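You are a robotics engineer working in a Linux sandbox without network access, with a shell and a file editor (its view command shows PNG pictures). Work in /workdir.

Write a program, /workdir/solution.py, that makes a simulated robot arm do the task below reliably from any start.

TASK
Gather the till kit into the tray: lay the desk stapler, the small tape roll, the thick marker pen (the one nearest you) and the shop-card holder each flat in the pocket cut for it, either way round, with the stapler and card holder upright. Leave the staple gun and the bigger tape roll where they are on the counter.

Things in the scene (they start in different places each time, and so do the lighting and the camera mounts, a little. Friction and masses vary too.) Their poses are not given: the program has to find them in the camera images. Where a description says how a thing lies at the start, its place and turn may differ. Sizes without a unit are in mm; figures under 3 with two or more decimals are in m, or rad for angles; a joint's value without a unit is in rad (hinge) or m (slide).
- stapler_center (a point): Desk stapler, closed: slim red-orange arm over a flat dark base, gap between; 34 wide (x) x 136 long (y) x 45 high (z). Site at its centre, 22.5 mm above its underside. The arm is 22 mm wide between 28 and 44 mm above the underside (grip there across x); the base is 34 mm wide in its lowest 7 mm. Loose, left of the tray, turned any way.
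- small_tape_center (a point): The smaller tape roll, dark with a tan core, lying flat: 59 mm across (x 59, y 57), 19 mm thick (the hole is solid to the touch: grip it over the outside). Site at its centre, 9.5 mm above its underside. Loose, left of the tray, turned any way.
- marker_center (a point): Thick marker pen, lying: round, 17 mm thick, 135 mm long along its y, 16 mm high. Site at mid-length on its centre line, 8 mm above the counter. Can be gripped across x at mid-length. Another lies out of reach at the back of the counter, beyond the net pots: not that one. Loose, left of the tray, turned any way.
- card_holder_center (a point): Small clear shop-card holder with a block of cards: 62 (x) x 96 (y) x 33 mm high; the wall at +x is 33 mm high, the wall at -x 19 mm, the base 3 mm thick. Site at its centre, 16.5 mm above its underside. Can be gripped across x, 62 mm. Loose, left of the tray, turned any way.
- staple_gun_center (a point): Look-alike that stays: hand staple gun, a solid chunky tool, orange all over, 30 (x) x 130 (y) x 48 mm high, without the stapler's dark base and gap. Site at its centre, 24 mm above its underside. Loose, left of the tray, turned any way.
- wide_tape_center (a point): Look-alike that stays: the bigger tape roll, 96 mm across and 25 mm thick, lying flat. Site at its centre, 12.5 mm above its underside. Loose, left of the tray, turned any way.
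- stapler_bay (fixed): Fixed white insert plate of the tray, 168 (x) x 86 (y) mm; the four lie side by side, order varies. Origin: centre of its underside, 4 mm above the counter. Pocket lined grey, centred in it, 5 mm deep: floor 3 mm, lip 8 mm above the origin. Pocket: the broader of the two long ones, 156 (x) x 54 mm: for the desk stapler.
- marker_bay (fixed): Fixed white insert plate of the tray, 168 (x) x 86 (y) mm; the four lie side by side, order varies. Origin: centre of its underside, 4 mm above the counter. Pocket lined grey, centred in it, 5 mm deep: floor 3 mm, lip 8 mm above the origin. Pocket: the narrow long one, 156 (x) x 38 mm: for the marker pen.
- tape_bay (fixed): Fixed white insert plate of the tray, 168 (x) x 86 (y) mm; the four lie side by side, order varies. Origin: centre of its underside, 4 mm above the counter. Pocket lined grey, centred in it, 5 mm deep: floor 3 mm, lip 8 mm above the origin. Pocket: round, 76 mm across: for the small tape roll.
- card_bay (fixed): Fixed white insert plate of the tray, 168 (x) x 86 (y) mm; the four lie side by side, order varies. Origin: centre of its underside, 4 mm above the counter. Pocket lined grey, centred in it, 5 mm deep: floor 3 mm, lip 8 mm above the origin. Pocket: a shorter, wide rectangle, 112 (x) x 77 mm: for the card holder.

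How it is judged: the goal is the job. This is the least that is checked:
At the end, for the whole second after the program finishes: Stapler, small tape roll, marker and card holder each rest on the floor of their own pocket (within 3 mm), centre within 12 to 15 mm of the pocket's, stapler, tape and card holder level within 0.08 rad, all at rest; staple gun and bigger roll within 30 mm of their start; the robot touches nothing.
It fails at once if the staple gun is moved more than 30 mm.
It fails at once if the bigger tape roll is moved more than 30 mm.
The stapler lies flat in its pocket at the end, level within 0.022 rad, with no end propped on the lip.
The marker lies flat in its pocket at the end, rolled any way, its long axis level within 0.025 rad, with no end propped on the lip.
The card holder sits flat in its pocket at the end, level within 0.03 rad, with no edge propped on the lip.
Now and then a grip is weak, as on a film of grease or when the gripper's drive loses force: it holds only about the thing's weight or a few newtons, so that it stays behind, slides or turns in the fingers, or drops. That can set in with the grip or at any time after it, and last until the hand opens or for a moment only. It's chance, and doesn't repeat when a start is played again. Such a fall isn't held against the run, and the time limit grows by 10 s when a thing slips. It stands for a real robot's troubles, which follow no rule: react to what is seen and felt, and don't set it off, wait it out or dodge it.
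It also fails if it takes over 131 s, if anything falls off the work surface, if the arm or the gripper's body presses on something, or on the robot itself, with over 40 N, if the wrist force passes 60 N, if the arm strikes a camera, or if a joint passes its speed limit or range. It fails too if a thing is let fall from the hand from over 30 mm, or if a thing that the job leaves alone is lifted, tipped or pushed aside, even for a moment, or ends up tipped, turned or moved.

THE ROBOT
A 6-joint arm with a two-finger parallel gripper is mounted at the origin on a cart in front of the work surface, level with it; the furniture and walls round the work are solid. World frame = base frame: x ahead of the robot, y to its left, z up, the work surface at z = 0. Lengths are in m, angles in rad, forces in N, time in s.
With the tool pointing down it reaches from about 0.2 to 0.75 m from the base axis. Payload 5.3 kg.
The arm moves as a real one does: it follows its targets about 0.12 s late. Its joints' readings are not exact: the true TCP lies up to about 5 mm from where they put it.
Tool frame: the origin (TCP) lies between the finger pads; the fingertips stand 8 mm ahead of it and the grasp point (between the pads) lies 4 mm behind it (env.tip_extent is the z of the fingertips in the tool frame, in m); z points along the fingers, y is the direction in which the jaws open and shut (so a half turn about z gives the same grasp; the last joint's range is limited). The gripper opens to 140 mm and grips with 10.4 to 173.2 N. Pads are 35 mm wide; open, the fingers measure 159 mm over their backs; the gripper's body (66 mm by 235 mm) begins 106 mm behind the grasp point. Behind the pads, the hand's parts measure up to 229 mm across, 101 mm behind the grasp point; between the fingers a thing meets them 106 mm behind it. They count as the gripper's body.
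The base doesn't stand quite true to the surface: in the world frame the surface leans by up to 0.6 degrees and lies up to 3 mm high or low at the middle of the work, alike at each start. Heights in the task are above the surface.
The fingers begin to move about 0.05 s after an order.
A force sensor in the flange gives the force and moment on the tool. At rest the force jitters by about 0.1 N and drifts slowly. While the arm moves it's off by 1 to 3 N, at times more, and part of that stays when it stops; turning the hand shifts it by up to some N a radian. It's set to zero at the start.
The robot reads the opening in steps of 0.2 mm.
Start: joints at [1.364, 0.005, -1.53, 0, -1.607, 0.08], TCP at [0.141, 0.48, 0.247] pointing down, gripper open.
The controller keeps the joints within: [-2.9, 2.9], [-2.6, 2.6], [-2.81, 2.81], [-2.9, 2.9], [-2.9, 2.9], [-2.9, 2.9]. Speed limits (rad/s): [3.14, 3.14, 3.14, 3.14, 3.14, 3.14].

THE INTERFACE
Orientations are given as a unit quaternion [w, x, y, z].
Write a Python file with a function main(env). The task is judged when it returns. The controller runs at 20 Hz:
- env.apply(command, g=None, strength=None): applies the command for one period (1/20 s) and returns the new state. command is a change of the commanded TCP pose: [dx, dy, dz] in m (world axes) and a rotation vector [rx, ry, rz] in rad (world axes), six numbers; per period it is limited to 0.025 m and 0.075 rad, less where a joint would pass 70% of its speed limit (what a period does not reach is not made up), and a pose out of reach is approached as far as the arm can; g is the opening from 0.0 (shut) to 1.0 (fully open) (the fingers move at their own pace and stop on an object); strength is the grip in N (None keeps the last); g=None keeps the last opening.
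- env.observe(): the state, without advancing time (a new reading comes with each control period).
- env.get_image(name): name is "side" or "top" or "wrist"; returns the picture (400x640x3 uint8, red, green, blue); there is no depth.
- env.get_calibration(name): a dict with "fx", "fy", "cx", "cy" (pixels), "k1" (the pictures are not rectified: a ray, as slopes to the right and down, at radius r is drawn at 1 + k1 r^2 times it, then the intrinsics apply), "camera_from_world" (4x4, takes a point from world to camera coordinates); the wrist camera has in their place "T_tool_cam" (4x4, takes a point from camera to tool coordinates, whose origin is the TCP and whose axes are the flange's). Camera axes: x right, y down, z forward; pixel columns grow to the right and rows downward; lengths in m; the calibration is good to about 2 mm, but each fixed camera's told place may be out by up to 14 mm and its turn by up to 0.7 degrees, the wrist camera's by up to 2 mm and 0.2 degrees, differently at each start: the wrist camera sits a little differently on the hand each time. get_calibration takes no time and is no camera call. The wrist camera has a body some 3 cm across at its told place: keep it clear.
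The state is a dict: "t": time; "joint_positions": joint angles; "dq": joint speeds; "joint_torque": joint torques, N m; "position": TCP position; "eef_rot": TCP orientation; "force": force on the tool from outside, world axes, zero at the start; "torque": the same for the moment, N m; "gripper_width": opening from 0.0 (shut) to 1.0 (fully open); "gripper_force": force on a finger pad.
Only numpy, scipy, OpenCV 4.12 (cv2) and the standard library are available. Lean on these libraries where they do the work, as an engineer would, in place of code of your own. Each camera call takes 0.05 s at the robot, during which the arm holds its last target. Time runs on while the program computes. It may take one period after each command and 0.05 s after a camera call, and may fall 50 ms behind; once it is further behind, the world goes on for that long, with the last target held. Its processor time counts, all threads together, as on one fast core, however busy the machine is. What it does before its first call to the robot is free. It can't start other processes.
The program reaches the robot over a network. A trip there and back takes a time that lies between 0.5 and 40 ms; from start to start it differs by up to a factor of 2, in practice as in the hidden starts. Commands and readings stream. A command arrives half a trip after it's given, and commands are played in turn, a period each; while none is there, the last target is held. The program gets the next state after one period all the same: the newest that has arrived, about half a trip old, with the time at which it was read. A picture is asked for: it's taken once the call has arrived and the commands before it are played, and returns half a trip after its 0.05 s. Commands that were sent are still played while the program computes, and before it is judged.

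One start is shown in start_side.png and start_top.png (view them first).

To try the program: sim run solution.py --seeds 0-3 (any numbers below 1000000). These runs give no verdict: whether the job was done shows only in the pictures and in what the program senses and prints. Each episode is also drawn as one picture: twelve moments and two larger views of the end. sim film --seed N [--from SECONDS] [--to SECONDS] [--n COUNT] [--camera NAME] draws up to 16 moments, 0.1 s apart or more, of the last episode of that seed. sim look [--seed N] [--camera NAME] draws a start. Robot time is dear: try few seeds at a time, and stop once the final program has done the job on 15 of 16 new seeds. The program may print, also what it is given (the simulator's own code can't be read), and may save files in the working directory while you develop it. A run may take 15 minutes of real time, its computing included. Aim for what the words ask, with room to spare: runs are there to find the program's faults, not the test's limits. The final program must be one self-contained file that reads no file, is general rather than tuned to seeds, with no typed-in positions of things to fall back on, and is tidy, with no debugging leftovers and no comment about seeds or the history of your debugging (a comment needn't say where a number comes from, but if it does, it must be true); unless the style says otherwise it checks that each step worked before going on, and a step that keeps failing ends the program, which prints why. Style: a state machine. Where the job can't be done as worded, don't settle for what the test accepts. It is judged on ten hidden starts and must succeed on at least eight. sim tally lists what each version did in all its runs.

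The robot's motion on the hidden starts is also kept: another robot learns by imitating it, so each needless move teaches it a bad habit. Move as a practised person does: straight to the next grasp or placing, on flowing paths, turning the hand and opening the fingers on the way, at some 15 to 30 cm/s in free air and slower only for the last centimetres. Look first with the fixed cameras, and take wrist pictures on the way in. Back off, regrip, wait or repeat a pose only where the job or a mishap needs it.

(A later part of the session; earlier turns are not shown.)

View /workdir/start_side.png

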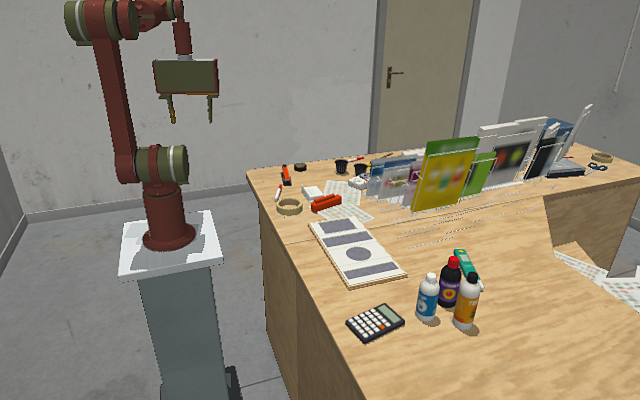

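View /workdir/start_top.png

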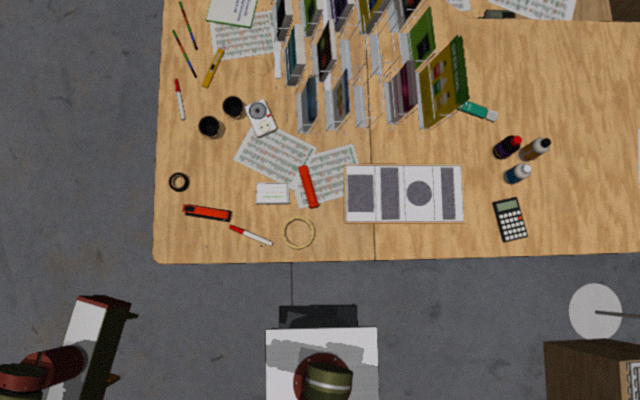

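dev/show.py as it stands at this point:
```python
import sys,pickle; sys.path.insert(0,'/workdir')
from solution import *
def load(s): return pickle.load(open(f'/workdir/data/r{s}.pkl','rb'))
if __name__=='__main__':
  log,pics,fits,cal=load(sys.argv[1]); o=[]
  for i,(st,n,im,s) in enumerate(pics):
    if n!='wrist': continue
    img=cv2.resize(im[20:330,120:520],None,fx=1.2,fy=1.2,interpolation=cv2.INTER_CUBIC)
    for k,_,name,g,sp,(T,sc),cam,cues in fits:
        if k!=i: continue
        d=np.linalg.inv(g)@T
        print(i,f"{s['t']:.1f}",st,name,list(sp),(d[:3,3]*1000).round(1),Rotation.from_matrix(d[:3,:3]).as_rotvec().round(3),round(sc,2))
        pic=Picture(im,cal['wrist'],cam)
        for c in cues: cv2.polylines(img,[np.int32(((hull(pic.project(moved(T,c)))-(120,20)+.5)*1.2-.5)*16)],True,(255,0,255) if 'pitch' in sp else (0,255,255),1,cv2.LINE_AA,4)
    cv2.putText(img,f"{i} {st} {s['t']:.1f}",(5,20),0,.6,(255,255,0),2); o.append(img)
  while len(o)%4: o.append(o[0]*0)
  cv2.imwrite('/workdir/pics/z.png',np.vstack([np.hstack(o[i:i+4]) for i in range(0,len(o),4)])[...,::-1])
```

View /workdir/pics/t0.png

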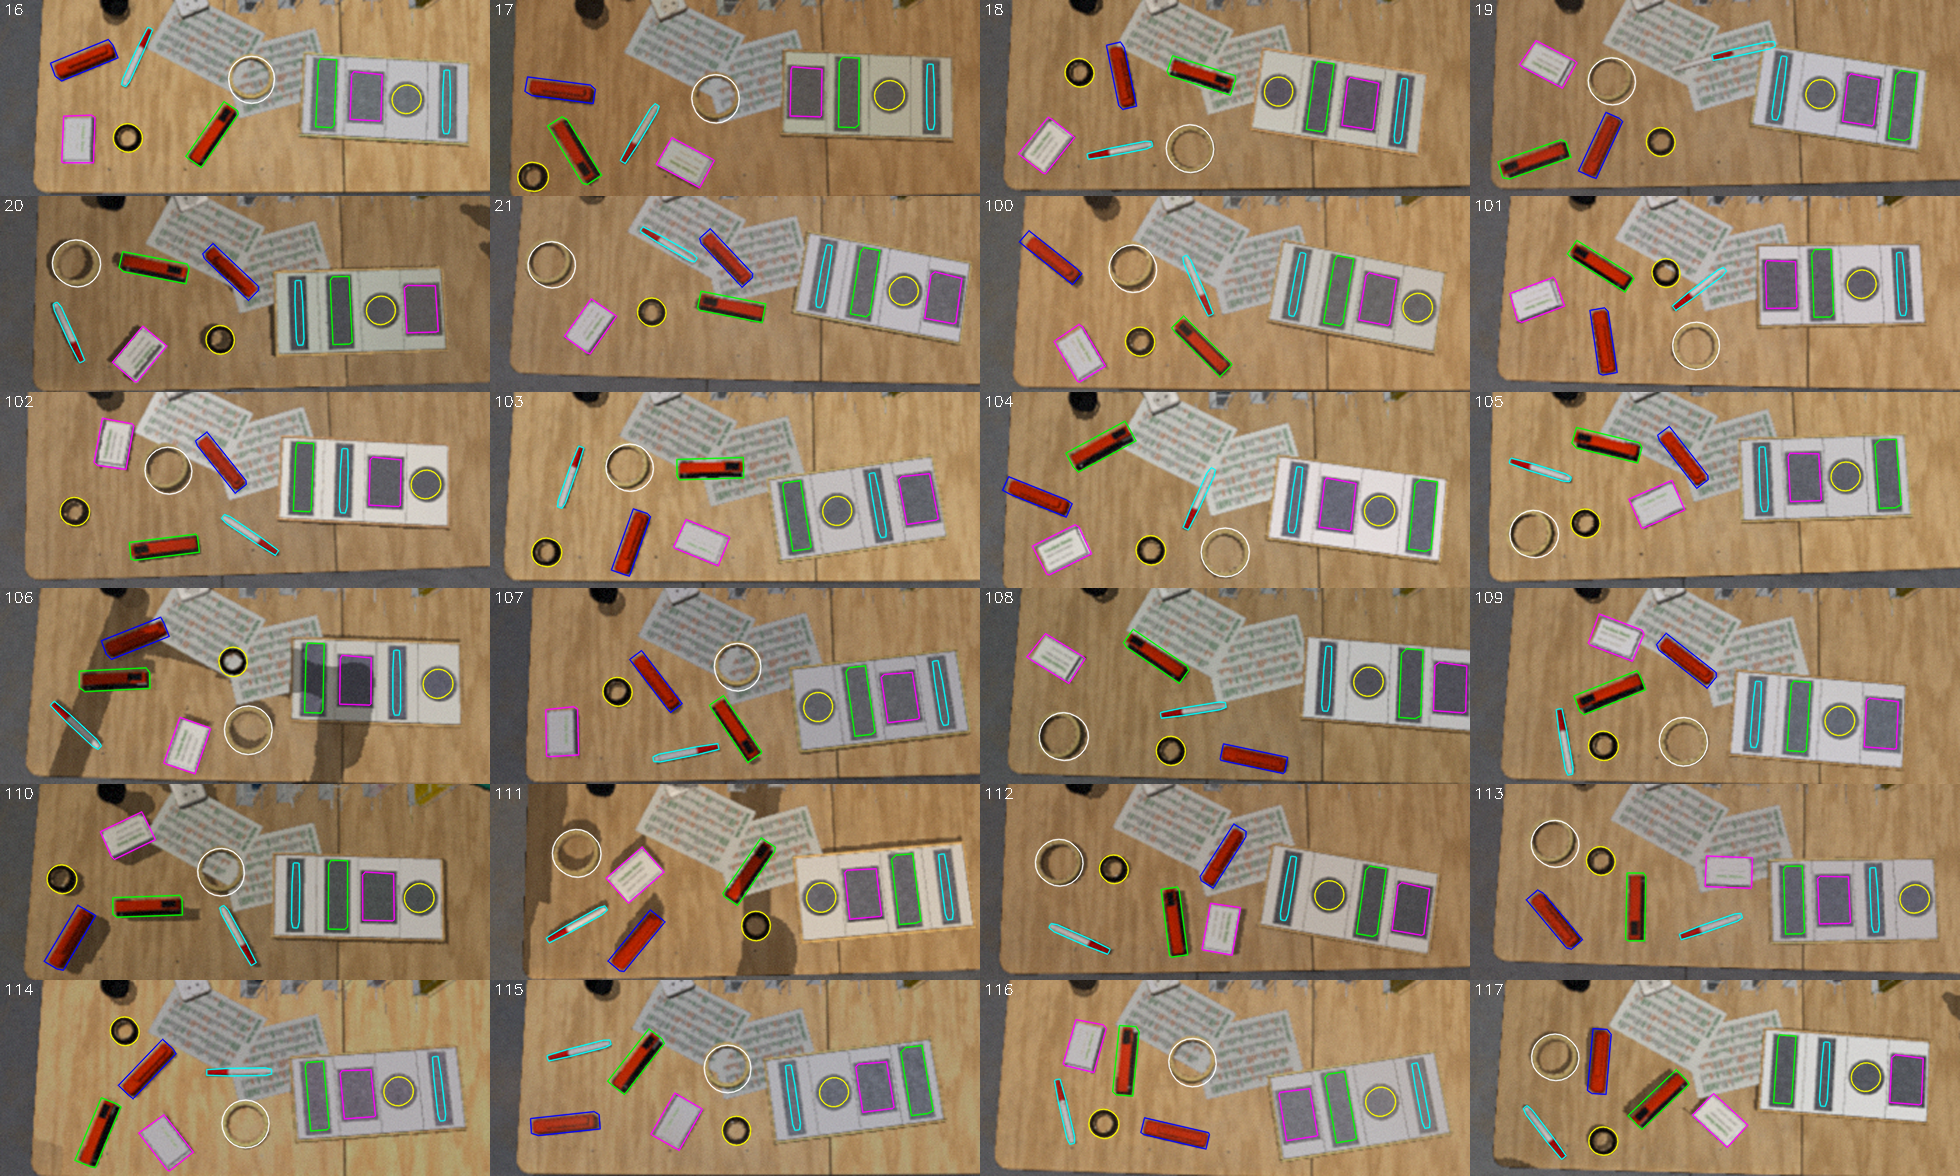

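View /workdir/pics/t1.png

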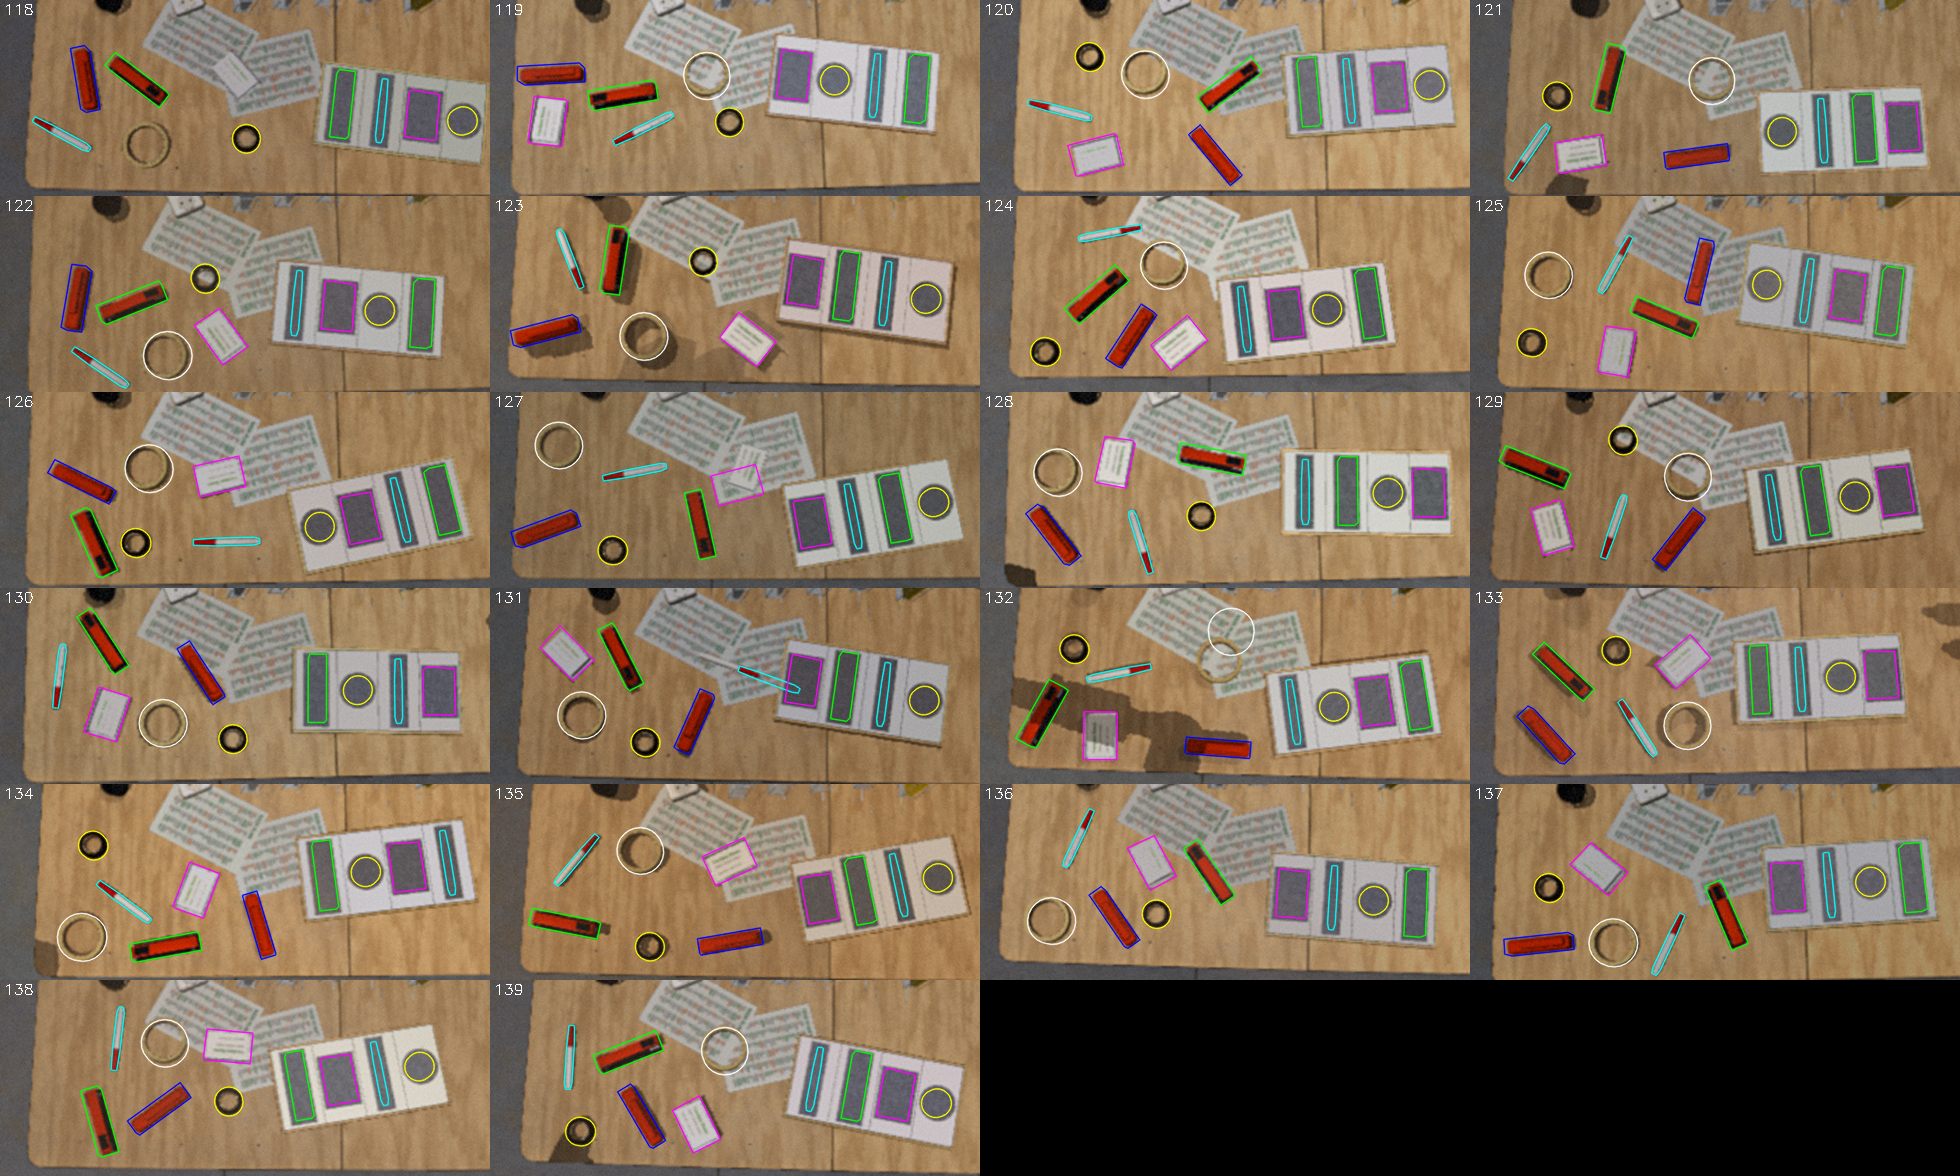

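```bash
cd /workdir/dev; cat > zz.py <<'E'
from show import *
import glob,re
D={}
for f in glob.glob('../data/[sr][0-9]*.pkl'):
    n=int(re.findall(r'\d+',f)[0]); d=pickle.load(open(f,'rb'))
    D[n]=d[1]['top'] if '/s' in f else (d[1][0][2],d[3]['top'])
def P(n):
    im,c=D[n]; return Picture(im,c,COUNTER_FROM_WORLD@np.linalg.inv(c['camera_from_world']))
if __name__=='__main__':
  rows=[]
  for n in (19,131,118,127,132,138):
    p=P(n); cx,cy=p.project(np.array([.59,.08,0])).astype(int); im=p.image[cy-35:cy+35,cx-45:cx+45]
    f=cv2.GaussianBlur(np.float32(im),(3,3),.7); L=np.log(f.sum(2)+30)
    bh=cv2.morphologyEx(L,cv2.MORPH_BLACKHAT,np.ones((5,5)))
    c=(f[...,0]-f[...,1])/f.sum(2); cg=cv2.morphologyEx(c,cv2.MORPH_GRADIENT,np.ones((3,3)))
    g=lambda x:np.dstack([np.uint8(np.clip(x,0,1)*255)]*3)
    rows.append(np.vstack([cv2.resize(x,None,fx=3.6,fy=3.6,interpolation=cv2.INTER_CUBIC) for x in (im,g(bh/.12),g(cg/.02),g(p.channel('white')[cy-35:cy+35,cx-45:cx+45]),g(p.channel('green')[cy-35:cy+35,cx-45:cx+45]))]))
  cv2.imwrite('../pics/z.png',np.hstack(rows)[...,::-1])
E
python3 zz.py
```

View /workdir/pics/z.png

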